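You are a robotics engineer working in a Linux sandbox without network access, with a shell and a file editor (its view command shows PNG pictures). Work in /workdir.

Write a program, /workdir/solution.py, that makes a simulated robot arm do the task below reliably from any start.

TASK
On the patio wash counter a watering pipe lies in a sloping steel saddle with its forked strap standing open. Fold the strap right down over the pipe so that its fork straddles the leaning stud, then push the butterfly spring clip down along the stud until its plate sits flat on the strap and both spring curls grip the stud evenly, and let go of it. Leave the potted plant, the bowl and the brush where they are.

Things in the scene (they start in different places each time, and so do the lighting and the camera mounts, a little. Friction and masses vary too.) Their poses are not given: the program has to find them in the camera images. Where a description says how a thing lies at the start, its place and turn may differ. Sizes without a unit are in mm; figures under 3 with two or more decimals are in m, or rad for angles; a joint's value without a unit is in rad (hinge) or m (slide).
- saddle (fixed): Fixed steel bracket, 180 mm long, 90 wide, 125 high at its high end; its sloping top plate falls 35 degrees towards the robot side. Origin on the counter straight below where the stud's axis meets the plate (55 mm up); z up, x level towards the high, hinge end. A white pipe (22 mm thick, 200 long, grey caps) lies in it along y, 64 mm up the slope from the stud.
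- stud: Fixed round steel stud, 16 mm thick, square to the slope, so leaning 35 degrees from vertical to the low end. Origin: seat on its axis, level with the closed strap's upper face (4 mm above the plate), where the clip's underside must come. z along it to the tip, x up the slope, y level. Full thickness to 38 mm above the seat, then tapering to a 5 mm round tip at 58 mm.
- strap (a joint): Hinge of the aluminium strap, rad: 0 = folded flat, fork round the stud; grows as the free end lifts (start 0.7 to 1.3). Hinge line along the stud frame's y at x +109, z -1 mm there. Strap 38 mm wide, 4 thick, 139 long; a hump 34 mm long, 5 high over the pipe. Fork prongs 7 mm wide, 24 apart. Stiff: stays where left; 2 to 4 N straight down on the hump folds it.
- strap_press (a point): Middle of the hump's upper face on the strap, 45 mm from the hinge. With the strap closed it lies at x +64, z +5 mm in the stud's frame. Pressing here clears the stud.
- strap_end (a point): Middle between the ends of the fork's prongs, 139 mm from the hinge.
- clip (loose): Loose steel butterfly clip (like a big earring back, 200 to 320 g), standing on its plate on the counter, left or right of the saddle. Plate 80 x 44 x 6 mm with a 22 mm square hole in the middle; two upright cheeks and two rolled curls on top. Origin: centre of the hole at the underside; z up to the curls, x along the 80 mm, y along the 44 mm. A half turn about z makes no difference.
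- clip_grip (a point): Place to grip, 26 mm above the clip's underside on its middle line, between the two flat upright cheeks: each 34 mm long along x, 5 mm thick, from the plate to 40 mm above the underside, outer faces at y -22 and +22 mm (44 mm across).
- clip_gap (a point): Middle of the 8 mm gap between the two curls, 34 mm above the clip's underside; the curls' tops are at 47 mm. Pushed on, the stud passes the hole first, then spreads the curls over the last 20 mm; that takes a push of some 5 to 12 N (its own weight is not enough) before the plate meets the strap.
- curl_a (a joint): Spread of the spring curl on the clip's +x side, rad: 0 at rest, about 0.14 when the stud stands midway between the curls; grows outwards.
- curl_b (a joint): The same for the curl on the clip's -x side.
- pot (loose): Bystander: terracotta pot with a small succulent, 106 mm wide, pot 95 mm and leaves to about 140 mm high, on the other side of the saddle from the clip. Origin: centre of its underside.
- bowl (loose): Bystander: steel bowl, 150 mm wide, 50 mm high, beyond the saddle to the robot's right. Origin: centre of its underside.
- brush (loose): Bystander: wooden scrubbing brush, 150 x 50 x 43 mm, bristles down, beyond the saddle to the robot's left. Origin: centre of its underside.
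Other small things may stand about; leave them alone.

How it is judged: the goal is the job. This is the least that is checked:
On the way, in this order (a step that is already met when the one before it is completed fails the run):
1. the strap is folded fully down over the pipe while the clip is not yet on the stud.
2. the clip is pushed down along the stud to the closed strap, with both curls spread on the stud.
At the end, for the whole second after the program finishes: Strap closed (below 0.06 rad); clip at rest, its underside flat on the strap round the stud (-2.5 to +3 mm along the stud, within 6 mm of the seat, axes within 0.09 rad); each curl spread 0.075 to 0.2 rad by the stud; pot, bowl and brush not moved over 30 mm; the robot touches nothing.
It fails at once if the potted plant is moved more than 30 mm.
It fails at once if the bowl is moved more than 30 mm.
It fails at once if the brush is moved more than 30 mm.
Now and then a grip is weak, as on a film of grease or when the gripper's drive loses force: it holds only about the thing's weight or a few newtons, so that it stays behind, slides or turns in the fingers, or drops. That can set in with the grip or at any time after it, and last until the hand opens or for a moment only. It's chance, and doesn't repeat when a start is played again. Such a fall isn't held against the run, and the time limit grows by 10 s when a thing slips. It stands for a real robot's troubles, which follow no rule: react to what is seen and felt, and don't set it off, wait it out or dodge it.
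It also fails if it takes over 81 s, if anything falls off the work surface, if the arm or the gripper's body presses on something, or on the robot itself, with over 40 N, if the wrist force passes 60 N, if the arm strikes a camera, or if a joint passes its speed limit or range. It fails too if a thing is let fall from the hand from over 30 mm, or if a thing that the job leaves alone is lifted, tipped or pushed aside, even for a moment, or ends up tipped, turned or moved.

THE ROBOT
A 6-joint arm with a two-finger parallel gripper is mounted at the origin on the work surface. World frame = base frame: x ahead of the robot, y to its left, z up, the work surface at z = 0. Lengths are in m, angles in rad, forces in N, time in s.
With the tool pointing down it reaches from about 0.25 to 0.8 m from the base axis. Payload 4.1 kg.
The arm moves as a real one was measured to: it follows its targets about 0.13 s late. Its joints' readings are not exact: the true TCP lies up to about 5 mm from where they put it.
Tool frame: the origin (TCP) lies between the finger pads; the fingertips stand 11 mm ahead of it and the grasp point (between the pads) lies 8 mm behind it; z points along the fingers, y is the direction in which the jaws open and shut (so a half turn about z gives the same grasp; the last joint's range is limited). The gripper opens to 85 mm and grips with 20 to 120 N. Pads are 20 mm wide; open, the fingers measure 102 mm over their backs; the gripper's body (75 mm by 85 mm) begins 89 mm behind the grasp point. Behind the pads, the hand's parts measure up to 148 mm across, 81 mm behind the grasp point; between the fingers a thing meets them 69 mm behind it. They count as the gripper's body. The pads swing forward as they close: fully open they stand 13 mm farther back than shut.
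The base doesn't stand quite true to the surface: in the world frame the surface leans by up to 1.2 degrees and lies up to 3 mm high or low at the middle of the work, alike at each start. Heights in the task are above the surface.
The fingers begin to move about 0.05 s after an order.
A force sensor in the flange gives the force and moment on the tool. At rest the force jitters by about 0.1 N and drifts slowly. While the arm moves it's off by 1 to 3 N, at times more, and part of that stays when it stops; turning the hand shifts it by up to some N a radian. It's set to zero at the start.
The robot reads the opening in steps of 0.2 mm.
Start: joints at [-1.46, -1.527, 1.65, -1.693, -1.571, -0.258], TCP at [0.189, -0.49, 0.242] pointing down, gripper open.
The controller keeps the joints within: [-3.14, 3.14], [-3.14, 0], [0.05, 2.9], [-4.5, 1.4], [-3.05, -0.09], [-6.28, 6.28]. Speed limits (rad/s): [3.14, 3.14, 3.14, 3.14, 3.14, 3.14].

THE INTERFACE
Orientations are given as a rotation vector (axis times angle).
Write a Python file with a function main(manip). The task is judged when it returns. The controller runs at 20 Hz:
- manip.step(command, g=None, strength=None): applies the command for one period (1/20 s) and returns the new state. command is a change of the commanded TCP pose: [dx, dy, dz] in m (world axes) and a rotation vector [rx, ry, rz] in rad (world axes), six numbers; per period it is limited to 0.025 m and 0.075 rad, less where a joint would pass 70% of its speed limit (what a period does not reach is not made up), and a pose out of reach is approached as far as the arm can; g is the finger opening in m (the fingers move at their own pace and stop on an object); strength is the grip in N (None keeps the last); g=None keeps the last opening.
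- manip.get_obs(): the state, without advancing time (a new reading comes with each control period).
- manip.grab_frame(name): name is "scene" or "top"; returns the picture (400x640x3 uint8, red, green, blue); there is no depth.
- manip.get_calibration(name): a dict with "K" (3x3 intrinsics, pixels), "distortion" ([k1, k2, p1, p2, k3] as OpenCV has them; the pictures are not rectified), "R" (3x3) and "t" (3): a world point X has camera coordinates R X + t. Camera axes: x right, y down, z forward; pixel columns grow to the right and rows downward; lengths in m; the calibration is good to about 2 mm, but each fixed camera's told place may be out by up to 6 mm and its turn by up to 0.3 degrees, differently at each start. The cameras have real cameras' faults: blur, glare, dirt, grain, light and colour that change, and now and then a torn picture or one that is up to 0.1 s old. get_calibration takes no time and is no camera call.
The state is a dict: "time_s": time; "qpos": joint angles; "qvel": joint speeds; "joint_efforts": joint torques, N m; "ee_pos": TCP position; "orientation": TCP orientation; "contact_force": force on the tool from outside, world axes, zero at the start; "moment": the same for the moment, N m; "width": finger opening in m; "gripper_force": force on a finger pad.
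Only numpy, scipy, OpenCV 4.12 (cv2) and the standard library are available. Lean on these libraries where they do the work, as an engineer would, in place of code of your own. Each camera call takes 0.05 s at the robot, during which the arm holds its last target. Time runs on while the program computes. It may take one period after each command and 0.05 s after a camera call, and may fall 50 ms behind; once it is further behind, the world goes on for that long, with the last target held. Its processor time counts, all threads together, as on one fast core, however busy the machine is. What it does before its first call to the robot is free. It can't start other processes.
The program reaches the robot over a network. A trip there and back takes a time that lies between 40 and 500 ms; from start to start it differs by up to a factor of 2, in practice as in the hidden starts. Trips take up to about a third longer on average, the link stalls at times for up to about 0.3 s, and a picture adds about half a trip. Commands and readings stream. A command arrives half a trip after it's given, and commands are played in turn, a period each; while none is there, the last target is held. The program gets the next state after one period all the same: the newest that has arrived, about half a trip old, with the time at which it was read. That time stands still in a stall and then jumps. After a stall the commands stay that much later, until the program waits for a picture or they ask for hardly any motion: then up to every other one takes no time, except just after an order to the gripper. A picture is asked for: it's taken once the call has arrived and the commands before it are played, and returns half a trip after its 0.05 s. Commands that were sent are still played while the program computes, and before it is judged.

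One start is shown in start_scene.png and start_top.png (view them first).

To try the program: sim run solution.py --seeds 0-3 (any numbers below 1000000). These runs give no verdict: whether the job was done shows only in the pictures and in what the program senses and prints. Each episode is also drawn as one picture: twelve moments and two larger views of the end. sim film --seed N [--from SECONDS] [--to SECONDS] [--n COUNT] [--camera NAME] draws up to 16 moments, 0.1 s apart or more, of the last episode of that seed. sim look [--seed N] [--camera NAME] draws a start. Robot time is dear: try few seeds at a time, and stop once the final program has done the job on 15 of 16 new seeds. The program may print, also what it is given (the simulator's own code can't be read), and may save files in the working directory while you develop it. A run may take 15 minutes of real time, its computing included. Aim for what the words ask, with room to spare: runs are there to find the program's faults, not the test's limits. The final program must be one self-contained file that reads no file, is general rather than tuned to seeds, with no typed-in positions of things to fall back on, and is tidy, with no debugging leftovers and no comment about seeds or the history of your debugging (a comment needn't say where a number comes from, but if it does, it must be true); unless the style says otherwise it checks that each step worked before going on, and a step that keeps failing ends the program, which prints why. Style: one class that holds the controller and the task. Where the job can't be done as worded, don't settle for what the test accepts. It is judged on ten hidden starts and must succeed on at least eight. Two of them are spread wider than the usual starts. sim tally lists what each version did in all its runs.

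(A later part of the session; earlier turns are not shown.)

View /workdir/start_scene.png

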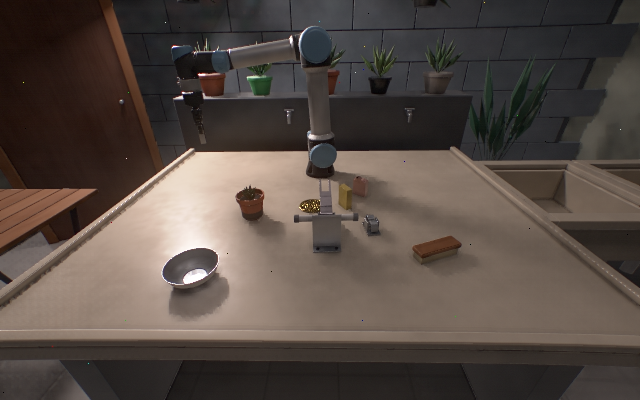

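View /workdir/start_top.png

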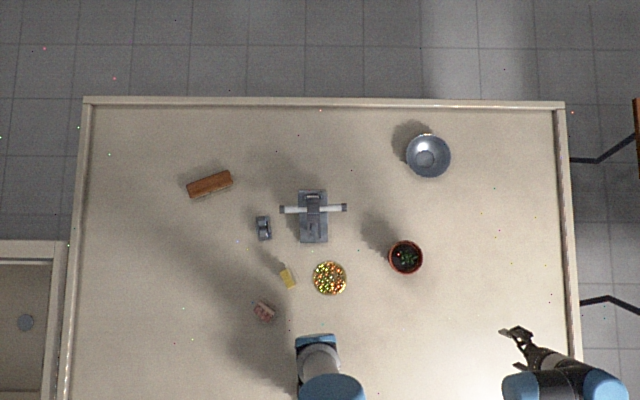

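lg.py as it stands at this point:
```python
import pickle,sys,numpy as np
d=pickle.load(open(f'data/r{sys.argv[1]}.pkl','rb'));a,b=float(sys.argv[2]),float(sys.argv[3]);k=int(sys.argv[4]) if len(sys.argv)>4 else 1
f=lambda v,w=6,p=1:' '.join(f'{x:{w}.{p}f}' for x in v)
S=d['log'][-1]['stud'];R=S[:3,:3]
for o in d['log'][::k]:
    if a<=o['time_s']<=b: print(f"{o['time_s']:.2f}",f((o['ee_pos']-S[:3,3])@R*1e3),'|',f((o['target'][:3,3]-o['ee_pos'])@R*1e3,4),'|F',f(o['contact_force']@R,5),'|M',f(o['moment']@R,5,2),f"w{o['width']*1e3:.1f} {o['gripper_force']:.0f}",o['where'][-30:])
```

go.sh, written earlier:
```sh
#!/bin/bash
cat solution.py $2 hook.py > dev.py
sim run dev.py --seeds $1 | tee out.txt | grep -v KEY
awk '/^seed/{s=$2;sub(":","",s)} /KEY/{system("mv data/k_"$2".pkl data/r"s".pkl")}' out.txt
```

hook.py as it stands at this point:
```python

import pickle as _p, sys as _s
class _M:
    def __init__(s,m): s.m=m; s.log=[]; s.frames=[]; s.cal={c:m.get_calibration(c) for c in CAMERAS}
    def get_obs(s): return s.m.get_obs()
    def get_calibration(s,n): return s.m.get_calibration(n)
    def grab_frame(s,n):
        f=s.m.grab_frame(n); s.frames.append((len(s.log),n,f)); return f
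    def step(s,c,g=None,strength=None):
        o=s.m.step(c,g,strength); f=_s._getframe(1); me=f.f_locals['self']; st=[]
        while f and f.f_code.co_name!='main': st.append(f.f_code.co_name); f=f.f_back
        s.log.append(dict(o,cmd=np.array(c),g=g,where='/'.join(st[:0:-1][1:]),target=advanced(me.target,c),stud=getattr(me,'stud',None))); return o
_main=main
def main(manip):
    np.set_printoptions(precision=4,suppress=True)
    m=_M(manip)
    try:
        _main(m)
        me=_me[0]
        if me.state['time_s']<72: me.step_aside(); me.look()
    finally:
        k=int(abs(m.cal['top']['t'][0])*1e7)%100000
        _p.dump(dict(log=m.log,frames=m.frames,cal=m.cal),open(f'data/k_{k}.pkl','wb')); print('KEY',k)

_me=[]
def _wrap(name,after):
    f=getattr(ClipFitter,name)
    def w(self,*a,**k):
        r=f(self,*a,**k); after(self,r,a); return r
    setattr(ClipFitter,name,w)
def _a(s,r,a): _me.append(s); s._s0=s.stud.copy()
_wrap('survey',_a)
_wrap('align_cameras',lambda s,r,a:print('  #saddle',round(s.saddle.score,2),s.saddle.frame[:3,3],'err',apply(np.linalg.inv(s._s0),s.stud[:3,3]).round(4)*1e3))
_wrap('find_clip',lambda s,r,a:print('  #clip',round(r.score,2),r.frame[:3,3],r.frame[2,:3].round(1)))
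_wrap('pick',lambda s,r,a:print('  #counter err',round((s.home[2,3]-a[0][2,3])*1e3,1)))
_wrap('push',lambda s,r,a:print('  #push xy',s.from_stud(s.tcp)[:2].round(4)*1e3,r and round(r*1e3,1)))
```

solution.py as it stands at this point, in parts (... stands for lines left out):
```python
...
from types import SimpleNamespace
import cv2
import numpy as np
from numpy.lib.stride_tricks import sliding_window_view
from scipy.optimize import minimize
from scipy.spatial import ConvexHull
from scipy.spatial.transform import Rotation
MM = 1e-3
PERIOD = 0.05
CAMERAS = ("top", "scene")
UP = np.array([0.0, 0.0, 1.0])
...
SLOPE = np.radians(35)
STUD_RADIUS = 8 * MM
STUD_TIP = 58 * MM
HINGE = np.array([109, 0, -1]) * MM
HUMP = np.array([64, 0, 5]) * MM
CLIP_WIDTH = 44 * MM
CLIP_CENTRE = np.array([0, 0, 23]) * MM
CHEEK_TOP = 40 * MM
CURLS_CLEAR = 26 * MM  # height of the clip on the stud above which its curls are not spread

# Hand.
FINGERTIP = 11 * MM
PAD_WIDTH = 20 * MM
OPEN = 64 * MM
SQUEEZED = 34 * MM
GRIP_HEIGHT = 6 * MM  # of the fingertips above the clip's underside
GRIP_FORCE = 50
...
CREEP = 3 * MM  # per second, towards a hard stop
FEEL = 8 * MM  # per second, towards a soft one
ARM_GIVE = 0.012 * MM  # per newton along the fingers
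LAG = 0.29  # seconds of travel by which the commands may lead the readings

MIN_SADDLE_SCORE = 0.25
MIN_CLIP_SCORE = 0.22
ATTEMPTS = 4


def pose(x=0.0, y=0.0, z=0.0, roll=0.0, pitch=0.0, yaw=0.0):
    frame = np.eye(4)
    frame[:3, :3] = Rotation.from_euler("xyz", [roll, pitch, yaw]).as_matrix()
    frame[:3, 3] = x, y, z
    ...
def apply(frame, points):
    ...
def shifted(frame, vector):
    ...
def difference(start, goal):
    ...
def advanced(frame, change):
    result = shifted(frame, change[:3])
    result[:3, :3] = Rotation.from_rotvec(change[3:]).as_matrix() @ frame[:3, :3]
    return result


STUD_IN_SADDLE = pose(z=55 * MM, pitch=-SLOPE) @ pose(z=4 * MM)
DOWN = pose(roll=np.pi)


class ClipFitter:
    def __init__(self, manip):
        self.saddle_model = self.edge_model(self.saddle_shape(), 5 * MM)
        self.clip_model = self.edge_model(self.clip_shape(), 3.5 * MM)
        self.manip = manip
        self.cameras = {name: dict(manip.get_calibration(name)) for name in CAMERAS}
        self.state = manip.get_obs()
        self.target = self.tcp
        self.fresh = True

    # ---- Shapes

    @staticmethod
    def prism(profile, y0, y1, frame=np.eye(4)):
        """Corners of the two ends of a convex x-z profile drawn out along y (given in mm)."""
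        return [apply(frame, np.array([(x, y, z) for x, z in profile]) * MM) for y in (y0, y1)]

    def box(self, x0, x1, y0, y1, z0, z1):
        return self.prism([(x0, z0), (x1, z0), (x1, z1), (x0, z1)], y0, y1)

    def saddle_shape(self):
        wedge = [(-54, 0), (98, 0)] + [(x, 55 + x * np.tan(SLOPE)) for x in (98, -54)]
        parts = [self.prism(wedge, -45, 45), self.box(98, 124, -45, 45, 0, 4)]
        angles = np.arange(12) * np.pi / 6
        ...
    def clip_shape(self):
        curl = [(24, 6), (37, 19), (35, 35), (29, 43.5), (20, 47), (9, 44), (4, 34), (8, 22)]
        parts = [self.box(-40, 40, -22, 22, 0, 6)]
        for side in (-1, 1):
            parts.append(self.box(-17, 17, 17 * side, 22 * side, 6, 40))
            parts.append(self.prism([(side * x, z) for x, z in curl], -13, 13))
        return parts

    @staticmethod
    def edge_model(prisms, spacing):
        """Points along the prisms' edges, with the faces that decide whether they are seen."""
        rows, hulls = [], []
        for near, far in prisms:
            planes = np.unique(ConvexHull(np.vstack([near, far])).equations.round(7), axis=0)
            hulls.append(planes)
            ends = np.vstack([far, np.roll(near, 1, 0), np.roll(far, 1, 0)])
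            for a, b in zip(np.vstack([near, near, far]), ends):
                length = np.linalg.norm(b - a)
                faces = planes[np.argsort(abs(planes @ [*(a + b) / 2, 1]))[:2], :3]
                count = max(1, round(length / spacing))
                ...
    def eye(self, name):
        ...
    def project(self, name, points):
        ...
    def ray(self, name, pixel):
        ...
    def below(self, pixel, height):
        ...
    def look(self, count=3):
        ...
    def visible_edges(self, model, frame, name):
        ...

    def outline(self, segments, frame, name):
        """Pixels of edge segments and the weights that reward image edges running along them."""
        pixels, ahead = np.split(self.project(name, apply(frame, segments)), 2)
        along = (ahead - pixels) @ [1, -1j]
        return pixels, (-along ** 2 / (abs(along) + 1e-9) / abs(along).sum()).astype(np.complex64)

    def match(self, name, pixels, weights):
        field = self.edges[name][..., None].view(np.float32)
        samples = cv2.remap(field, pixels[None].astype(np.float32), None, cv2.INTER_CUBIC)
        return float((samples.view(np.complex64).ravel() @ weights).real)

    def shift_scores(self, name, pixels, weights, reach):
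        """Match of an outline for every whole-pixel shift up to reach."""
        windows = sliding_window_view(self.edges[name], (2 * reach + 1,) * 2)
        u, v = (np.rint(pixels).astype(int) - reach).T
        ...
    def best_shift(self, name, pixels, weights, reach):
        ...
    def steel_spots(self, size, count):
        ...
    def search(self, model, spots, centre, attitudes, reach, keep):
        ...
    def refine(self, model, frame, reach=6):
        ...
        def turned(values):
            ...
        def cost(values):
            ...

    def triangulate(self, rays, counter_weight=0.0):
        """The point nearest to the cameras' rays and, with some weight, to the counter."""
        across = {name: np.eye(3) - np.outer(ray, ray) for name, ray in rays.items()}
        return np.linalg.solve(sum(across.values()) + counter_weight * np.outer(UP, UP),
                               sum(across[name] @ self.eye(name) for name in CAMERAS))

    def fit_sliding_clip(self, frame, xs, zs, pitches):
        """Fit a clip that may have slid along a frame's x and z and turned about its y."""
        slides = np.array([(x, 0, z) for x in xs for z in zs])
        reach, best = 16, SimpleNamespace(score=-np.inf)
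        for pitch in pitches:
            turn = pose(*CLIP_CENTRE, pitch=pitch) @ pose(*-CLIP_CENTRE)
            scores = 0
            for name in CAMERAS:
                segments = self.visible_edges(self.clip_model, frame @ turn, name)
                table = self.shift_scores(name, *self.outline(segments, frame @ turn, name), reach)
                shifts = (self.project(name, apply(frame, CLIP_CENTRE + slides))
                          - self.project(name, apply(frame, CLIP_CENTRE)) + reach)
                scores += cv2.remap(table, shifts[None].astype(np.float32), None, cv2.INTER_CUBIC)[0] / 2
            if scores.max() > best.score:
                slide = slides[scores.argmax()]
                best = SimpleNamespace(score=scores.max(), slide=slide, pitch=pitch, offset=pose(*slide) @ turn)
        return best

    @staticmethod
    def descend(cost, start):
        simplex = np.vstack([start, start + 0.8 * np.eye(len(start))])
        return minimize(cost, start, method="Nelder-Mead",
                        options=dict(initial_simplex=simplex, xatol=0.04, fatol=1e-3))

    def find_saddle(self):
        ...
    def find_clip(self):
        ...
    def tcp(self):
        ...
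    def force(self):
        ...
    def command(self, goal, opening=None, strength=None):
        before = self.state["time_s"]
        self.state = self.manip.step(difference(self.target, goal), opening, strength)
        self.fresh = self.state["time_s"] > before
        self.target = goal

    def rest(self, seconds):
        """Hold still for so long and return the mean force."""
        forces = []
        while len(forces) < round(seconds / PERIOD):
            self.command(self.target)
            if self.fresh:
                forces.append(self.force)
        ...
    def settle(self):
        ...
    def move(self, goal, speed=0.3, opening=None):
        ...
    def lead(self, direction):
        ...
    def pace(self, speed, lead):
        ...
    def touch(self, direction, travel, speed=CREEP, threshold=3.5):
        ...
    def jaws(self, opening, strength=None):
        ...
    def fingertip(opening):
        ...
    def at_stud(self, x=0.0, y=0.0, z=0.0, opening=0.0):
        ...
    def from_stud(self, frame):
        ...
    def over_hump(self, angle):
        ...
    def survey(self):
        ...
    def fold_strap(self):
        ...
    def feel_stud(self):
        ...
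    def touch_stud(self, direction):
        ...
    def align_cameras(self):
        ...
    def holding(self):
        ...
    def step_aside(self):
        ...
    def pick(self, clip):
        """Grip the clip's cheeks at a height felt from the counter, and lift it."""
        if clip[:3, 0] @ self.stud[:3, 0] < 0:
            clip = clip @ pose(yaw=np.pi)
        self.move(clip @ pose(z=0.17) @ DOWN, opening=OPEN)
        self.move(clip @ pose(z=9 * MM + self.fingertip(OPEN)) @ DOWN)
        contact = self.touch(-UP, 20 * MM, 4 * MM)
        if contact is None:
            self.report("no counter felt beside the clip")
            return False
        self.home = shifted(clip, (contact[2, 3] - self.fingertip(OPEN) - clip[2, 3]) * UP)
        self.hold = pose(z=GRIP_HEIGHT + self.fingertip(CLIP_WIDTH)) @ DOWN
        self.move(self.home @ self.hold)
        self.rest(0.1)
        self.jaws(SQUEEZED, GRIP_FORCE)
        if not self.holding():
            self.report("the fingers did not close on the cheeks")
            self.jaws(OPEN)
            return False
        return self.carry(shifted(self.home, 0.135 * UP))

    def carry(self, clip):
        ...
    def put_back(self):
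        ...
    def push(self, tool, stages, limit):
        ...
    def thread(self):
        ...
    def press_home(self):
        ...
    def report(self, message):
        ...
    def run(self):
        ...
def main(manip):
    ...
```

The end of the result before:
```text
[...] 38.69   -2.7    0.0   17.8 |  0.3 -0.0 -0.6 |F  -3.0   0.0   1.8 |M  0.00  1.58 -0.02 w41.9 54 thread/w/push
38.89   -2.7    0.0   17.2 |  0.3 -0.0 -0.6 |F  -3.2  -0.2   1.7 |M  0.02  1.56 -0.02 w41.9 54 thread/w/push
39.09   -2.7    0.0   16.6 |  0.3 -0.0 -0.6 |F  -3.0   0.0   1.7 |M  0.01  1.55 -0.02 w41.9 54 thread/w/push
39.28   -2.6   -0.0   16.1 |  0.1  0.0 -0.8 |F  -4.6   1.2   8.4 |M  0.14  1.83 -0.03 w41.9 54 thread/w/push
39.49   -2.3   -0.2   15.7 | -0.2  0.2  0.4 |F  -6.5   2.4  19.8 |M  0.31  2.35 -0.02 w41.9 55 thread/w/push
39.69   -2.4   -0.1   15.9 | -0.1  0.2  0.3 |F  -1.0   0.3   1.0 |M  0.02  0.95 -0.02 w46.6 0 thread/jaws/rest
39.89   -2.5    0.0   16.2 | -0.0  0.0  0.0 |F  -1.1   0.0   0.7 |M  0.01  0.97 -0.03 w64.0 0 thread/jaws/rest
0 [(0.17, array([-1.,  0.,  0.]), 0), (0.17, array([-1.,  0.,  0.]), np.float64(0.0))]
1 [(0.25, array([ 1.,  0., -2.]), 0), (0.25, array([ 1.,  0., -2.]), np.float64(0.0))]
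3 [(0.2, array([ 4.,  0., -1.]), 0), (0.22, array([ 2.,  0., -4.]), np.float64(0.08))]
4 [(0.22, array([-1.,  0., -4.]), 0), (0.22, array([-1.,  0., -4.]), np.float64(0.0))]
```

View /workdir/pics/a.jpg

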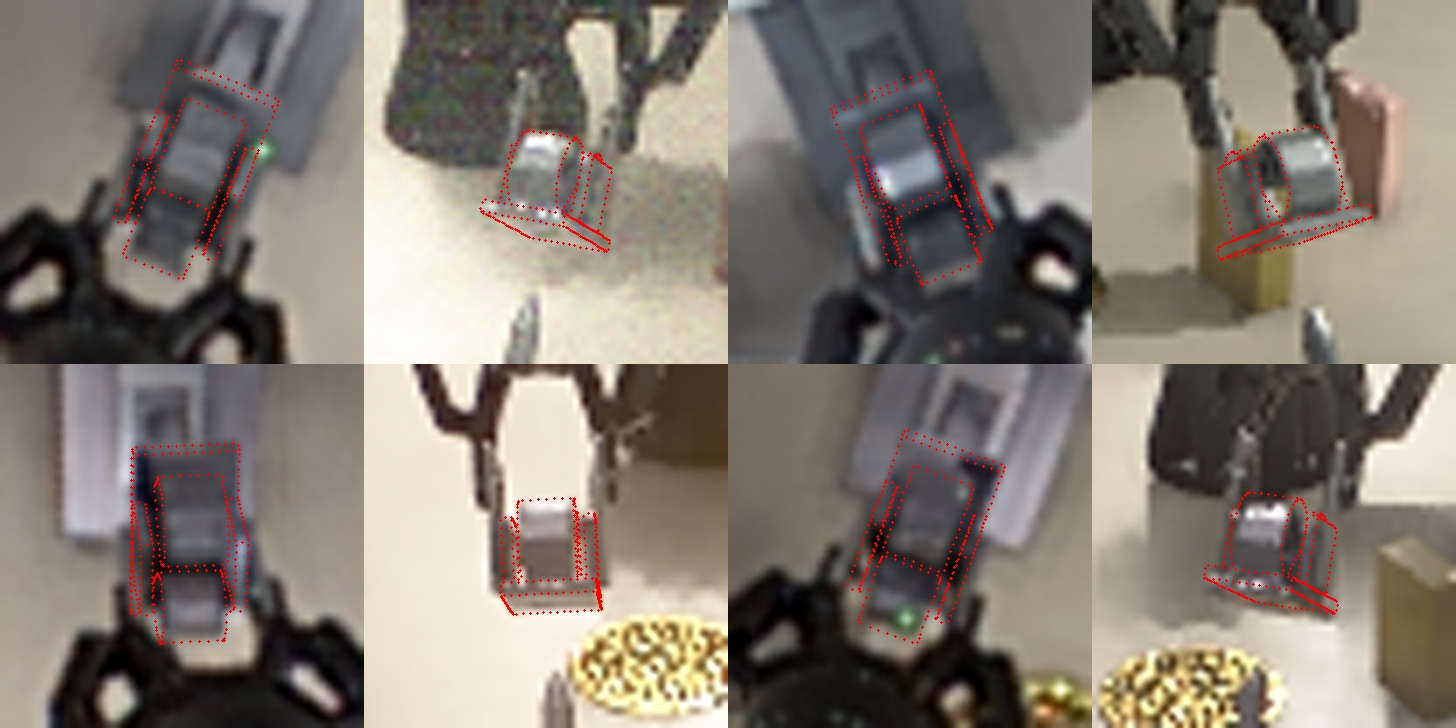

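```bash
cd /workdir; python3 - <<'E'
s=open('solution.py').read()
a=s.index('    def fit_sliding_clip');b=s.index('    @staticmethod\n    def descend')
s=s[:a]+'''    def fit_sliding_clip(self, frame, xs, zs, pitches):
        """Fit a clip that may have slid along a frame's x and z (mm) and turned about its y."""
        slides = np.array([(x, 0, z) for x in xs for z in zs]) * MM
        centre, reach = apply(frame, CLIP_CENTRE), 16
        shifts = {name: self.project(name, apply(frame, CLIP_CENTRE + slides)) - self.project(name, centre)
                  for name in CAMERAS}
        fits = []
        for pitch in pitches:
            turn = pose(*CLIP_CENTRE, pitch=pitch) @ pose(*-CLIP_CENTRE)
            scores = np.zeros(len(slides))
            for name in CAMERAS:
                segments = self.visible_edges(self.clip_model, frame @ turn, name)
                table = self.shift_scores(name, *self.outline(segments, frame @ turn, name), reach)
                scores += self.sample(table, shifts[name] + reach) / len(CAMERAS)
            slide = slides[scores.argmax()]
            fits.append(SimpleNamespace(score=scores.max(), slide=slide, pitch=pitch,
                                        offset=pose(*slide) @ turn))
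        return max(fits, key=lambda fit: fit.score)

'''+s[b:]
s=s.replace('''    def match(self, name, pixels, weights):
        field = self.edges[name][..., None].view(np.float32)
        samples = cv2.remap(field, pixels[None].astype(np.float32), None, cv2.INTER_CUBIC)
''','''    @staticmethod
    def sample(image, pixels):
        return cv2.remap(image, pixels[None].astype(np.float32), None, cv2.INTER_CUBIC)[0]

    def match(self, name, pixels, weights):
        samples = self.sample(self.edges[name][..., None].view(np.float32), pixels)
''')
s=s.replace('''        self.fresh = True

''','''        self.fresh = True
        self.grip_width = None
        self.slipped = False

''',1)
s=s.replace('''        self.target = goal

    def rest''','''        self.target = goal
        if opening is not None:
            self.grip_width, self.slipped = None, False
        elif self.grip_width is not None:
            # The pads flex, so a clip that shifts between them changes the opening a little.
            self.slipped |= (self.state["gripper_force"] < 0.7 * GRIP_FORCE
                             or abs(self.state["width"] - self.grip_width) > 0.3 * MM)

    def rest''')
a=s.index('        self.move(self.home @ self.hold)\n');b=s.index('def main')
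s=s[:a]+'''        return self.grip() and self.carry(shifted(self.home, 0.135 * UP))

    def grip(self):
        """Close on the cheeks and try the grip just off the counter; grip again if it gives."""
        for _ in range(3):
            self.move(self.home @ self.hold)
            self.rest(0.1)
            self.grip_width = self.jaws(SQUEEZED, GRIP_FORCE)
            if not self.holding():
                self.report("the fingers did not close on the cheeks")
                break
            self.move(shifted(self.target, 10 * MM * UP))
            self.settle()
            if not self.slipped:
                return True
            self.report("the grip is weak")
            self.jaws(OPEN)
        self.jaws(OPEN)
        return False

    def carry(self, clip):
        self.move(clip @ self.hold)
        return self.holding()

    def inspect_grip(self, frame):
        """How the clip lies against the frame it should be at, or None if it has not shifted."""
        self.settle()
        self.look(1)
        self.rest(PERIOD)
        steady = self.fit_sliding_clip(frame, range(-4, 5), range(-3, 3), [-0.04, 0, 0.04])
        moved = self.fit_sliding_clip(frame, range(-22, 9), range(-32, 3), np.arange(-3, 11) * 0.08)
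        if moved.score < steady.score + (0.005 if self.slipped else 0.04):
            return None
        self.slipped = True
        self.report(f"the clip has slid {np.linalg.norm(moved.slide) / MM:.0f} mm "
                    f"and turned {moved.pitch:.2f} rad in the fingers")
        return moved

    def put_back(self):
        """Set the clip down where it was taken from, to grip it afresh."""
        tool = self.home @ DOWN
        hanging = apply(tool @ np.linalg.inv(self.hold), self.clip_model.points)
        self.move(shifted(self.target, 0.03 * UP))
        self.move(shifted(tool, 0.17 * UP))
        if self.holding():
            self.move(shifted(tool, (self.home[2, 3] - hanging[:, 2].min() + 10 * MM) * UP))
            self.touch(-UP, 12 * MM, 4 * MM)
        self.jaws(OPEN)

    def push(self, tool, stages, limit):
        """Go down along the stud, giving way to side forces, until the push passes a limit.

        tool is the TCP's pose at height zero; each stage is a height to reach and a speed.
        Returns the height reached and whether a stop was met. A clip that has slipped may meet
        the strap early, so it is pushed only until its curls hold the stud.
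        """
        self.settle()
        zero = self.rest(0.15)
        axes = self.stud[:3, :3]
        slack = self.lead(-axes[:, 2])
        deadline = self.state["time_s"] + 20
        resisted = 0.0
        while True:
            height = difference(tool, self.tcp)[:3] @ axes[:, 2]
            load = (self.force - zero) @ axes
            side, lead = np.linalg.norm(load[:2]), self.lead(-axes[:, 2]) - slack
            speeds = [speed for end, speed in stages if height > end]
            far_enough = self.slipped and (resisted > 9 * MM or height < 10 * MM or not self.holding())
            if load[2] > limit or side > 20 or far_enough or not speeds or self.state["time_s"] > deadline:
                self.command(shifted(self.target, axes[:, 2] * (lead + 0.2 * MM)))
                return height, load[2] > limit
            give = np.clip(0.35 * (load[:2] - np.clip(load[:2], -1, 1)), -4, 4) * MM * PERIOD
            step = self.pace(speeds[0] if side < 4 else CREEP, lead - max(load[2], 0) * ARM_GIVE)
            resisted += step if load[2] > 2.5 else 0
            self.command(shifted(self.target, axes @ [*give * self.fresh, -step]))

    def thread(self):
        """Push the clip onto the stud and let go; return its height there, or None if it is not on."""
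        above = self.stud @ pose(z=STUD_TIP + 32 * MM)
        if not self.carry(above):
            return None
        lean = np.eye(4)
        moved = self.inspect_grip(above)
        if not self.holding():
            return None
        if moved:
            self.hold = np.linalg.inv(moved.offset) @ self.hold
            if abs(moved.pitch) > 0.35:
                self.put_back()
                return None
            lean = pose(pitch=moved.pitch - np.clip(moved.pitch, -0.25, 0.2))
        self.move(self.stud @ pose(z=STUD_TIP + (9 if self.slipped else 4) * MM) @ lean @ self.hold)
        stages = [(STUD_TIP - MM, 4 * MM), (CURLS_CLEAR + 3 * MM, 15 * MM), (7 * MM, FEEL), (-3 * MM, CREEP)]
        height, stopped = self.push(self.stud @ lean @ self.hold, stages, SEAT_FORCE)
        if not self.holding():
            return None
        if height > STUD_TIP - 15 * MM:
            self.report("the hole missed the stud")
            self.move(above @ lean @ self.hold)
            self.put_back()
            return None
        seated = stopped and not self.slipped and height < 4 * MM
        self.report("clip pushed down to the strap" if seated else "clip on the stud, but not yet down")
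        self.jaws(OPEN)
        return 0.0 if seated else CURLS_CLEAR

    def press_home(self, height):
        """Press on the cheeks' tops with the fingertips, whose height then shows if the clip is seated."""
        self.move(self.at_stud(z=CHEEK_TOP + height + 4 * MM, opening=SQUEEZED))
        self.rest(0.15)
        self.jaws(SQUEEZED, 20)
        stages = [(5 * MM, FEEL), (-3 * MM, CREEP)]
        height, stopped = self.push(self.at_stud(z=CHEEK_TOP, opening=SQUEEZED), stages, SEAT_FORCE)
        self.report(f"clip felt {height / MM:.1f} mm above the seat" if stopped else "clip not felt on the stud")
        self.move(self.at_stud(z=0.1))
        return stopped and abs(height) < 1.5 * MM

    # ---- Task

    def report(self, message):
        print(f"{self.state['time_s']:5.1f} s  {message}")

    def fit_clip(self):
        """One try at seating the clip from wherever the last pictures show it."""
        clip = self.find_clip()
        if clip.score > MIN_CLIP_SCORE:
            height = self.thread() if self.pick(clip.frame) else None
            return height is not None and self.press_home(height)
        threaded = self.fit_sliding_clip(self.stud, range(-6, 5), range(0, 32), np.arange(-3, 3) * 0.08)
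        if threaded.score > MIN_THREADED_SCORE:
            self.move(self.at_stud(z=0.11))
            return self.press_home(CURLS_CLEAR)
        self.report("the clip is seen neither standing on the counter nor on the stud")
        return False

    def run(self):
        self.survey()
        self.fold_strap()
        self.feel_stud()
        self.align_cameras()
        for _ in range(ATTEMPTS):
            if self.fit_clip():
                self.settle()
                self.report("done")
                return
            self.report("the clip is not seated; looking for it again")
            self.step_aside()
            self.look()
        raise RuntimeError(f"the clip could not be seated in {ATTEMPTS} tries")


def main(manip):
    fitter = ClipFitter(manip)
    try:
        fitter.run()
    except RuntimeError as reason:
        fitter.report(f"giving up: {reason}")
'''
s=s.replace('CURLS_CLEAR = 26 * MM  # height of the clip on the stud above which its curls are not spread','CURLS_CLEAR = 30 * MM  # height of the clip on the stud above which its curls are free\nSEAT_FORCE = 16  # more than the curls can resist')
s=s.replace('ATTEMPTS = 4','MIN_THREADED_SCORE = 0.15\nATTEMPTS = 4')
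open('solution.py','w').write(s)
h=open('hook.py').read().replace("r and round(r*1e3,1)","round(r[0]*1e3,1),r[1],s.slipped")
open('hook.py','w').write(h)
E
./go.sh 5
```

```text
seed 5: ran (50.51 s, 0.8 s of it while the program computed)
  peaks (forces smoothed over 0.04 s; joint_speed as a share of its limit): {'wrist_N': 24.77, 'joint_speed': 0.52}
  printed:
     11.6 s  strap folded to its stop
     19.3 s  stud found by touch
      #saddle 0.44 [0.575  0.0277 0.0031] err [ 2.3 -0.6  2.3]
      #clip 0.29 [0.3801 0.3549 0.0022] [0. 0. 1.]
      #counter err -0.6
      #push xy [3.  0.1] 0.8 True False
     41.2 s  clip pushed down to the strap
      #push xy [0.5 0. ] -0.1 True False
     44.8 s  clip felt -0.1 mm above the seat
     45.8 s  done
seed 5 drawn, picture: /workdir/pics/film_15_5.png
1 run
```

```bash
cd /workdir; cat > inj1.py <<'E'
_ig=ClipFitter.inspect_grip
def _f(s,a):
    s.slipped=True
    return _ig(s,a)
ClipFitter.inspect_grip=_f
E
./go.sh 6 inj1.py; python3 lg.py 6 33 50 4; ./go.sh 7-12
```

```text
seed 6: ran (52.84 s, 0.86 s of it while the program computed)
  peaks (forces smoothed over 0.04 s; joint_speed as a share of its limit): {'wrist_N': 28.8, 'joint_speed': 0.57}
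  printed:
     12.0 s  strap folded to its stop
     20.1 s  stud found by touch
      #saddle 0.39 [0.5308 0.0711 0.0029] err [2.5 0.7 2.6]
      #clip 0.27 [ 0.4126 -0.2865  0.0067] [0. 0. 1.]
      #counter err 2.0
      #push xy [0.1 0.1] 11.8 False True
     39.5 s  clip on the stud, but not yet down
      #push xy [ 0.2 -0. ] 0.1 True False
     47.1 s  clip felt 0.1 mm above the seat
     48.2 s  done
seed 6 drawn, picture: /workdir/pics/film_16_6.png
1 run
33.02   -0.3    0.0   80.2 |  0.3 -0.0 -0.9 |F  -3.4  -0.5  -1.0 |M -0.04  1.41 -0.06 w41.9 52 fit_clip/thread/w/push
33.23   -0.3    0.0   79.4 |  0.3 -0.0 -0.9 |F  -3.5  -0.7  -1.0 |M -0.04  1.40 -0.07 w41.9 52 fit_clip/thread/w/push
33.42   -0.3    0.0   78.6 |  0.3 -0.0 -0.9 |F  -3.4  -0.8  -0.9 |M -0.04  1.40 -0.06 w41.9 52 fit_clip/thread/w/push
33.62   -0.3   -0.0   77.8 |  0.3  0.0 -0.9 |F  -3.4  -0.9  -1.0 |M -0.06  1.42 -0.08 w41.9 52 fit_clip/thread/w/push
33.82   -0.3   -0.0   77.0 |  0.3  0.0 -0.9 |F  -3.3  -0.8  -0.8 |M -0.06  1.42 -0.06 w41.9 52 fit_clip/thread/w/push
34.01   -0.3   -0.0   76.3 |  0.3  0.0 -0.9 |F  -3.0  -0.9  -0.8 |M -0.05  1.41 -0.07 w41.9 52 fit_clip/thread/w/push
34.22   -0.3    0.0   75.4 |  0.3 -0.0 -0.9 |F  -3.1  -0.8  -1.1 |M -0.05  1.41 -0.06 w41.9 52 fit_clip/thread/w/push
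34.42   -0.3    0.0   74.6 |  0.3 -0.0 -0.9 |F  -3.1  -0.7  -1.1 |M -0.04  1.40 -0.06 w41.9 52 fit_clip/thread/w/push
34.62   -0.3    0.0   73.8 |  0.3 -0.0 -0.9 |F  -3.3  -0.6  -1.1 |M -0.05  1.41 -0.07 w41.9 52 fit_clip/thread/w/push
34.82   -0.3    0.0   73.0 |  0.3 -0.0 -0.9 |F  -3.6  -0.7  -1.0 |M -0.04  1.43 -0.08 w41.9 52 fit_clip/thread/w/push
35.02   -0.3   -0.0   72.2 |  0.3  0.0 -0.9 |F  -3.5  -0.8  -1.0 |M -0.05  1.42 -0.07 w41.9 52 fit_clip/thread/w/push
35.23   -0.3    0.0   71.4 |  0.3 -0.0 -2.0 |F  -3.7  -0.7  -1.2 |M -0.05  1.41 -0.08 w41.9 52 fit_clip/thread/w/push
35.42   -0.3    0.0   70.0 |  0.3 -0.0 -3.6 |F  -3.6  -0.6  -1.1 |M -0.02  1.42 -0.08 w41.9 52 fit_clip/thread/w/push
35.62   -0.3   -0.0   67.1 |  0.3  0.0 -3.6 |F  -3.4  -0.9  -1.3 |M -0.03  1.41 -0.07 w41.9 52 fit_clip/thread/w/push
35.83   -0.3    0.0   64.1 |  0.3 -0.0 -3.6 |F  -3.5  -0.7  -1.3 |M -0.06  1.43 -0.08 w41.9 52 fit_clip/thread/w/push
36.02   -0.3    0.0   61.1 |  0.3 -0.0 -3.6 |F  -3.6  -0.6  -1.1 |M -0.04  1.42 -0.07 w41.9 52 fit_clip/thread/w/push
36.22   -0.3    0.0   58.2 |  0.3 -0.0 -3.8 |F  -3.3  -0.7  -0.8 |M -0.04  1.41 -0.08 w41.9 52 fit_clip/thread/w/push
36.42   -0.3   -0.0   55.2 |  0.3  0.0 -3.8 |F  -3.5  -0.8  -1.2 |M -0.05  1.42 -0.07 w41.9 52 fit_clip/thread/w/push
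36.61   -0.3    0.0   52.3 |  0.3 -0.0 -3.9 |F  -3.6  -1.0  -1.2 |M -0.03  1.41 -0.05 w41.9 52 fit_clip/thread/w/push
36.83   -0.3    0.0   49.1 |  0.3 -0.0 -3.6 |F  -3.6  -0.6  -1.3 |M -0.04  1.40 -0.06 w41.9 52 fit_clip/thread/w/push
37.02   -0.3    0.0   46.2 |  0.3 -0.0 -2.4 |F  -3.2  -1.0  -1.1 |M -0.04  1.41 -0.05 w41.9 52 fit_clip/thread/w/push
37.23   -0.4   -0.0   43.9 |  0.4  0.0 -1.4 |F  -3.5  -0.7  -1.2 |M -0.04  1.42 -0.07 w41.9 52 fit_clip/thread/w/push
37.42   -0.3   -0.0   42.9 |  0.3  0.0 -1.9 |F  -3.7  -0.9  -1.4 |M -0.04  1.41 -0.06 w41.9 52 fit_clip/thread/w/push
37.62   -0.3   -0.0   41.3 |  0.3  0.0 -1.9 |F  -3.5  -0.8  -1.1 |M -0.05  1.43 -0.06 w41.9 52 fit_clip/thread/w/push
37.83   -0.3    0.0   39.6 |  0.3 -0.0 -1.9 |F  -3.5  -0.8  -1.4 |M -0.03  1.40 -0.07 w41.9 52 fit_clip/thread/w/push
38.02   -0.3   -0.0   38.0 |  0.3  0.0 -1.9 |F  -3.4  -0.8  -1.2 |M -0.04  1.41 -0.06 w41.9 52 fit_clip/thread/w/push
38.21   -0.3    0.0   36.6 |  0.3 -0.0 -2.0 |F  -3.7  -0.7  -1.6 |M -0.03  1.41 -0.07 w41.9 52 fit_clip/thread/w/push
38.42   -0.2    0.0   35.0 |  0.2 -0.0 -2.0 |F  -3.9  -0.9   4.5 |M -0.04  1.59 -0.07 w41.9 53 fit_clip/thread/w/push
38.62   -0.1    0.0   33.4 |  0.0 -0.0 -2.0 |F  -3.6  -0.7   4.3 |M -0.04  1.47 -0.07 w41.9 53 fit_clip/thread/w/push
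38.83   -0.1    0.0   31.8 |  0.1 -0.0 -2.0 |F  -3.5  -1.0   3.0 |M -0.03  1.43 -0.06 w41.9 53 fit_clip/thread/w/push
39.02   -0.1    0.0   30.1 |  0.1 -0.0 -2.0 |F  -3.5  -0.7   2.1 |M -0.04  1.43 -0.08 w41.9 53 fit_clip/thread/w/push
39.23   -0.0    0.0   28.6 |  0.0 -0.0 -2.0 |F  -4.0  -0.9   7.0 |M -0.09  1.51 -0.07 w41.9 53 fit_clip/thread/w/push
39.42    0.1    0.1   27.1 | -0.1 -0.1 -2.1 |F  -4.1  -0.7   7.5 |M -0.01  1.53 -0.07 w41.9 53 fit_clip/thread/w/push
39.62    0.0    0.1   25.5 | -0.0 -0.1  1.6 |F  -4.1  -1.1   6.9 |M -0.02  1.57 -0.07 w41.9 53 fit_clip/thread/jaws/rest
39.83    0.0   -0.0   26.8 | -0.0  0.0  0.3 |F  -2.3  -0.8   0.9 |M -0.02  1.04 -0.07 w59.1 0 fit_clip/thread/jaws/rest
40.01   -0.0    0.0   27.1 |  0.0 -0.0  0.0 |F  -2.2  -0.8   0.4 |M -0.02  1.03 -0.06 w64.0 0 fit_clip/thread/jaws/rest
40.21   -0.0   -0.0   27.1 |  0.0  0.0 16.6 |F  -1.9  -0.8   0.2 |M -0.03  1.04 -0.08 w64.0 0 fit_clip/press_home/move
40.41   -0.2   -0.1   36.6 |  0.2  0.1 37.7 |F  -2.3  -1.2  -0.5 |M -0.03  1.05 -0.07 w64.0 0 fit_clip/press_home/move
40.62    0.2   -0.0   66.7 | -0.2  0.0 17.4 |F  -1.8  -0.3   0.5 |M -0.02  1.03 -0.06 w64.0 0 fit_clip/press_home/rest
40.75    0.4    0.0   79.7 | -0.4 -0.0  4.5 |F  -2.7  -0.7   0.8 |M -0.02  1.03 -0.05 w64.0 0 fit_clip/press_home/jaws/rest
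41.01    0.1    0.0   84.1 | -0.1 -0.0  0.1 |F  -2.2  -0.6  -0.1 |M -0.01  1.03 -0.07 w58.1 0 fit_clip/press_home/jaws/rest
41.23   -0.0    0.0   84.2 |  0.0 -0.0  0.0 |F  -2.4  -0.8   0.0 |M -0.01  1.05 -0.07 w33.9 0 fit_clip/press_home/jaws/rest
41.41   -0.0    0.0   84.2 |  0.0 -0.0  0.0 |F  -2.4  -0.6  -0.1 |M -0.01  1.04 -0.07 w33.9 0 it_clip/press_home/w/push/rest
41.62   -0.0    0.0   84.2 |  0.0 -0.0 -0.8 |F  -2.5  -0.6  -0.2 |M  0.00  1.03 -0.08 w33.9 0 fit_clip/press_home/w/push
41.82    0.0    0.0   83.8 | -0.0 -0.0 -2.0 |F  -2.2  -0.4  -0.1 |M  0.00  1.04 -0.08 w33.9 0 fit_clip/press_home/w/push
42.02   -0.0    0.0   82.3 |  0.0 -0.0 -2.1 |F  -2.6  -0.7   0.3 |M -0.03  1.05 -0.08 w33.9 0 fit_clip/press_home/w/push
42.23   -0.0   -0.0   80.7 |  0.0  0.0 -2.1 |F  -2.6  -0.7   0.5 |M -0.03  1.06 -0.08 w33.9 0 fit_clip/press_home/w/push
42.42   -0.0   -0.0   79.0 |  0.0  0.0 -2.1 |F  -2.2  -0.4   0.5 |M -0.01  1.04 -0.07 w33.9 0 fit_clip/press_home/w/push
42.62   -0.0    0.0   77.5 |  0.0 -0.0 -2.1 |F  -2.1  -0.7   0.4 |M -0.03  1.04 -0.07 w33.9 0 fit_clip/press_home/w/push
42.82   -0.0    0.0   75.9 |  0.0 -0.0 -2.1 |F  -2.1  -0.7   0.1 |M -0.04  1.03 -0.06 w33.9 0 fit_clip/press_home/w/push
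43.01   -0.0   -0.0   74.4 |  0.0  0.0 -2.2 |F  -1.8  -0.8   0.7 |M -0.03  1.04 -0.05 w33.9 0 fit_clip/press_home/w/push
43.22   -0.0    0.0   72.7 |  0.0 -0.0 -2.1 |F  -2.0  -0.6   0.8 |M -0.02  1.03 -0.05 w33.9 0 fit_clip/press_home/w/push
43.42   -0.0   -0.0   71.1 |  0.0  0.0 -2.1 |F  -2.1  -0.8   0.6 |M -0.04  1.03 -0.07 w33.9 0 fit_clip/press_home/w/push
43.59   -0.0    0.0   69.7 |  0.0 -0.0 -2.3 |F  -2.1  -0.6   0.4 |M -0.03  1.04 -0.07 w33.9 0 fit_clip/press_home/w/push
43.83   -0.0   -0.0   68.0 |  0.0  0.0 -1.1 |F  -2.1  -0.5   0.6 |M -0.03  1.03 -0.06 w33.9 0 fit_clip/press_home/w/push
44.02   -0.0    0.0   67.3 |  0.0 -0.0 -2.0 |F  -1.9  -0.7   0.7 |M -0.04  1.04 -0.06 w33.9 0 fit_clip/press_home/w/push
44.23   -0.0    0.0   65.9 |  0.0 -0.0 -2.2 |F  -2.0  -0.3   0.5 |M -0.04  1.05 -0.07 w33.9 0 fit_clip/press_home/w/push
44.42   -0.0    0.0   64.3 |  0.0 -0.0 -2.2 |F  -2.8  -0.6   2.0 |M -0.03  1.24 -0.08 w33.9 1 fit_clip/press_home/w/push
44.62   -0.0    0.0   62.8 |  0.0 -0.0 -2.3 |F  -3.1  -0.6   6.2 |M -0.06  1.45 -0.07 w33.9 3 fit_clip/press_home/w/push
44.83    0.2    0.0   61.3 | -0.2 -0.0 -2.0 |F  -3.4  -0.7   7.3 |M -0.05  1.48 -0.06 w33.9 3 fit_clip/press_home/w/push
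45.02    0.1    0.0   59.9 | -0.1 -0.0 -2.2 |F  -3.3  -0.8   6.5 |M -0.03  1.46 -0.06 w33.9 3 fit_clip/press_home/w/push
45.22    0.1    0.0   58.4 | -0.1 -0.0 -2.4 |F  -3.0  -0.6   5.6 |M -0.03  1.45 -0.07 w33.9 3 fit_clip/press_home/w/push
45.42    0.0    0.0   56.7 | -0.0 -0.0 -2.3 |F  -3.1  -0.5   4.5 |M -0.04  1.42 -0.06 w33.9 2 fit_clip/press_home/w/push
45.62   -0.0    0.0   55.2 |  0.0 -0.0 -2.3 |F  -2.7  -0.6   3.3 |M -0.03  1.30 -0.06 w33.9 1 fit_clip/press_home/w/push
45.83   -0.0    0.0   53.5 |  0.0 -0.0 -0.7 |F  -2.6  -0.7   2.1 |M -0.02  1.26 -0.06 w33.9 1 fit_clip/press_home/w/push
46.02   -0.1    0.0   52.8 |  0.1 -0.0 -0.7 |F  -2.8  -0.6   1.9 |M -0.03  1.31 -0.06 w33.9 1 fit_clip/press_home/w/push
46.23   -0.1    0.0   52.4 |  0.1 -0.0 -0.8 |F  -2.8  -0.8   2.1 |M -0.04  1.30 -0.06 w33.9 1 fit_clip/press_home/w/push
46.42   -0.1    0.0   51.8 |  0.1 -0.0 -0.8 |F  -3.0  -0.8   2.0 |M -0.04  1.35 -0.06 w33.9 1 fit_clip/press_home/w/push
46.62   -0.1    0.0   51.2 |  0.1 -0.0 -0.8 |F  -3.3  -0.7   2.3 |M -0.05  1.37 -0.07 w33.9 1 fit_clip/press_home/w/push
46.82   -0.1    0.0   50.6 |  0.1 -0.0 -0.9 |F  -4.0  -1.0   6.5 |M -0.13  1.65 -0.08 w33.9 3 fit_clip/press_home/w/push
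47.02    0.2    0.0   50.2 | -0.3 -0.0 -1.1 |F  -6.6  -1.3  17.4 |M -0.40  2.37 -0.11 w33.9 8 fit_clip/press_home/w/push
47.23    0.4    0.0   49.9 | -0.5 -0.0  9.4 |F  -8.3  -0.9  27.7 |M -0.54  2.98 -0.11 w33.9 14 fit_clip/press_home/move
47.42   -0.2   -0.0   53.7 |  0.2  0.0 34.8 |F  -2.2  -0.9  -0.5 |M -0.04  1.03 -0.04 w33.9 0 fit_clip/press_home/move
47.62   -0.0   -0.0   77.2 |  0.0  0.0 32.8 |F  -2.4  -0.7   0.1 |M -0.04  1.04 -0.05 w33.9 0 fit_clip/press_home/move
47.82    0.3    0.0  102.5 | -0.3 -0.0  8.5 |F  -2.0  -0.6   0.5 |M -0.02  1.04 -0.07 w33.9 0 settle/rest
47.93    0.3    0.0  109.3 | -0.3 -0.0  1.7 |F  -2.0  -0.9   0.5 |M -0.04  1.04 -0.06 w33.9 0 settle/rest
48.23    0.0   -0.0  111.0 |  0.7  0.0  1.0 |F  -2.1  -0.5   0.3 |M -0.02  1.04 -0.05 w33.9 0 move
48.42    0.1   -0.0  111.2 | 13.7  0.0 19.4 |F  -2.3  -0.4  -0.2 |M -0.02  1.04 -0.07 w38.8 0 move
48.62    6.9   -0.0  120.9 | 19.9  0.0 28.4 |F  -2.8  -0.2  -0.9 |M -0.03  1.07 -0.07 w63.8 0 move
48.82   21.9    0.0  141.8 | -0.7 -2.6 16.1 |F  -2.5  -0.7   0.0 |M -0.03  0.98 -0.08 w64.0 0 move
49.02   24.8   -0.9  152.1 | -28.7 -12.1 36.7 |F  -1.8  -0.1  -0.6 |M  0.03  0.98 -0.07 w64.0 0 move
49.22    8.4   -8.1  172.8 | -47.4 -19.4 59.2 |F  -2.1  -0.5  -0.1 |M -0.01  0.87 -0.06 w64.0 0 move
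49.42  -23.5  -22.1  212.6 | -47.1 -18.6 58.4 |F  -2.9  -0.9   0.7 |M -0.08  0.62 -0.05 w64.0 0 move
49.62  -57.3  -35.9  254.4 | -29.4 -11.4 36.4 |F  -2.7  -1.6   2.0 |M -0.10  0.39 -0.05 w64.0 0 move
49.83  -80.7  -45.1  283.4 | -6.8 -2.5  8.3 |F  -2.5  -0.8   2.2 |M -0.08  0.24 -0.04 w64.0 0 settle/rest
seed 7: ran (51.28 s, 0.8 s of it while the program computed)
  peaks (forces smoothed over 0.04 s; joint_speed as a share of its limit): {'wrist_N': 25.72, 'joint_speed': 0.52}
  printed:
     12.6 s  strap folded to its stop
     20.2 s  stud found by touch
      #saddle 0.47 [0.5615 0.0549 0.0028] err [ 2.9 -0.6  0.5]
      #clip 0.36 [ 0.442  -0.1847  0.0081] [0. 0. 1.]
      #counter err -1.5
      #push xy [-0.9  0.1] 0.7 True False
     41.9 s  clip pushed down to the strap
      #push xy [0.4 0. ] -0.0 True False
     45.5 s  clip felt -0.0 mm above the seat
     46.5 s  done
seed 8: ran (48.3 s, 0.79 s of it while the program computed)
  peaks (forces smoothed over 0.04 s; joint_speed as a share of its limit): {'wrist_N': 31.47, 'joint_speed': 0.52}
  printed:
     10.7 s  strap folded to its stop
     19.4 s  stud found by touch
      #saddle 0.45 [0.5203 0.0942 0.0027] err [-1.   1.2  6.5]
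      #clip 0.28 [ 0.4162  0.239  -0.0016] [0. 0. 1.]
      #counter err 3.7
      #push xy [-2.9 -0. ] 1.1 True False
     39.0 s  clip pushed down to the strap
      #push xy [ 0.5 -0.1] 0.1 True False
     42.6 s  clip felt 0.1 mm above the seat
     43.6 s  done
seed 9: ran (48.21 s, 0.84 s of it while the program computed)
  peaks (forces smoothed over 0.04 s; joint_speed as a share of its limit): {'wrist_N': 32.51, 'joint_speed': 0.37}
  printed:
     10.4 s  strap folded to its stop
     18.7 s  stud found by touch
      #saddle 0.39 [ 0.482  -0.0611  0.0044] err [-3.4 -2.6  5.1]
      #clip 0.35 [ 0.493  -0.2597  0.0025] [0. 0. 1.]
      #counter err 5.0
      #push xy [-0.1 -0.1] 1.5 True False
     39.0 s  clip pushed down to the strap
      #push xy [ 0.2 -0.3] 0.2 True False
     42.5 s  clip felt 0.2 mm above the seat
     43.6 s  done
seed 10: ran (51.58 s, 0.83 s of it while the program computed)
  peaks (forces smoothed over 0.04 s; joint_speed as a share of its limit): {'wrist_N': 29.97, 'joint_speed': 0.53}
  printed:
     11.0 s  strap folded to its stop
     18.7 s  stud found by touch
      #saddle 0.44 [ 0.5036 -0.1281  0.0055] err [ 3.6 -2.1  4.2]
      #clip 0.35 [0.3769 0.3101 0.0018] [0. 0. 1.]
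      #counter err 0.2
      #push xy [ 0.2 -0.1] 1.0 True False
     41.8 s  clip pushed down to the strap
      #push xy [ 0.3 -0.1] 0.0 True False
     45.6 s  clip felt 0.0 mm above the seat
     46.7 s  done
seed 11: ran (57.82 s, 1.48 s of it while the program computed)
  peaks (forces smoothed over 0.04 s; joint_speed as a share of its limit): {'wrist_N': 24.49, 'joint_speed': 0.47}
  printed:
     11.3 s  strap folded to its stop
     19.2 s  stud found by touch
      #saddle 0.43 [ 0.6098 -0.0681  0.0043] err [5.  3.7 3.5]
      #clip 0.15 [ 0.7436 -0.0304  0.0047] [0. 0. 1.]
     19.2 s  the clip is seen neither standing on the counter nor on the stud
     19.2 s  the clip is not seated; looking for it again
      #clip 0.3 [0.409  0.3061 0.0034] [0. 0. 1.]
      #counter err -1.7
      #push xy [-4.7  0. ] 0.8 True False
     47.8 s  clip pushed down to the strap
      #push xy [ 0.4 -0. ] -0.1 True False
     51.5 s  clip felt -0.1 mm above the seat
     52.5 s  done
seed 12: ran (50.98 s, 0.89 s of it while the program computed)
  peaks (forces smoothed over 0.04 s; joint_speed as a share of its limit): {'wrist_N': 23.64, 'joint_speed': 0.46}
  printed:
     11.1 s  strap folded to its stop
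     18.6 s  stud found by touch
      #saddle 0.5 [0.595  0.101  0.0022] err [ 0.7 -4.2  4.7]
      #clip 0.31 [ 0.5601 -0.3304  0.0063] [0. 0. 1.]
      #counter err 1.9
      #push xy [-2.3  0.2] 1.1 True False
     41.3 s  clip pushed down to the strap
      #push xy [0.4 0.1] -0.1 True False
     44.9 s  clip felt -0.1 mm above the seat
     45.9 s  done
seed 7 drawn, picture: /workdir/pics/film_22_7.png
seed 8 drawn, picture: /workdir/pics/film_22_8.png
seed 9 drawn, picture: /workdir/pics/film_22_9.png
seed 10 drawn, picture: /workdir/pics/film_22_10.png
seed 11 drawn, picture: /workdir/pics/film_22_11.png
seed 12 drawn, picture: /workdir/pics/film_22_12.png
6 run
```

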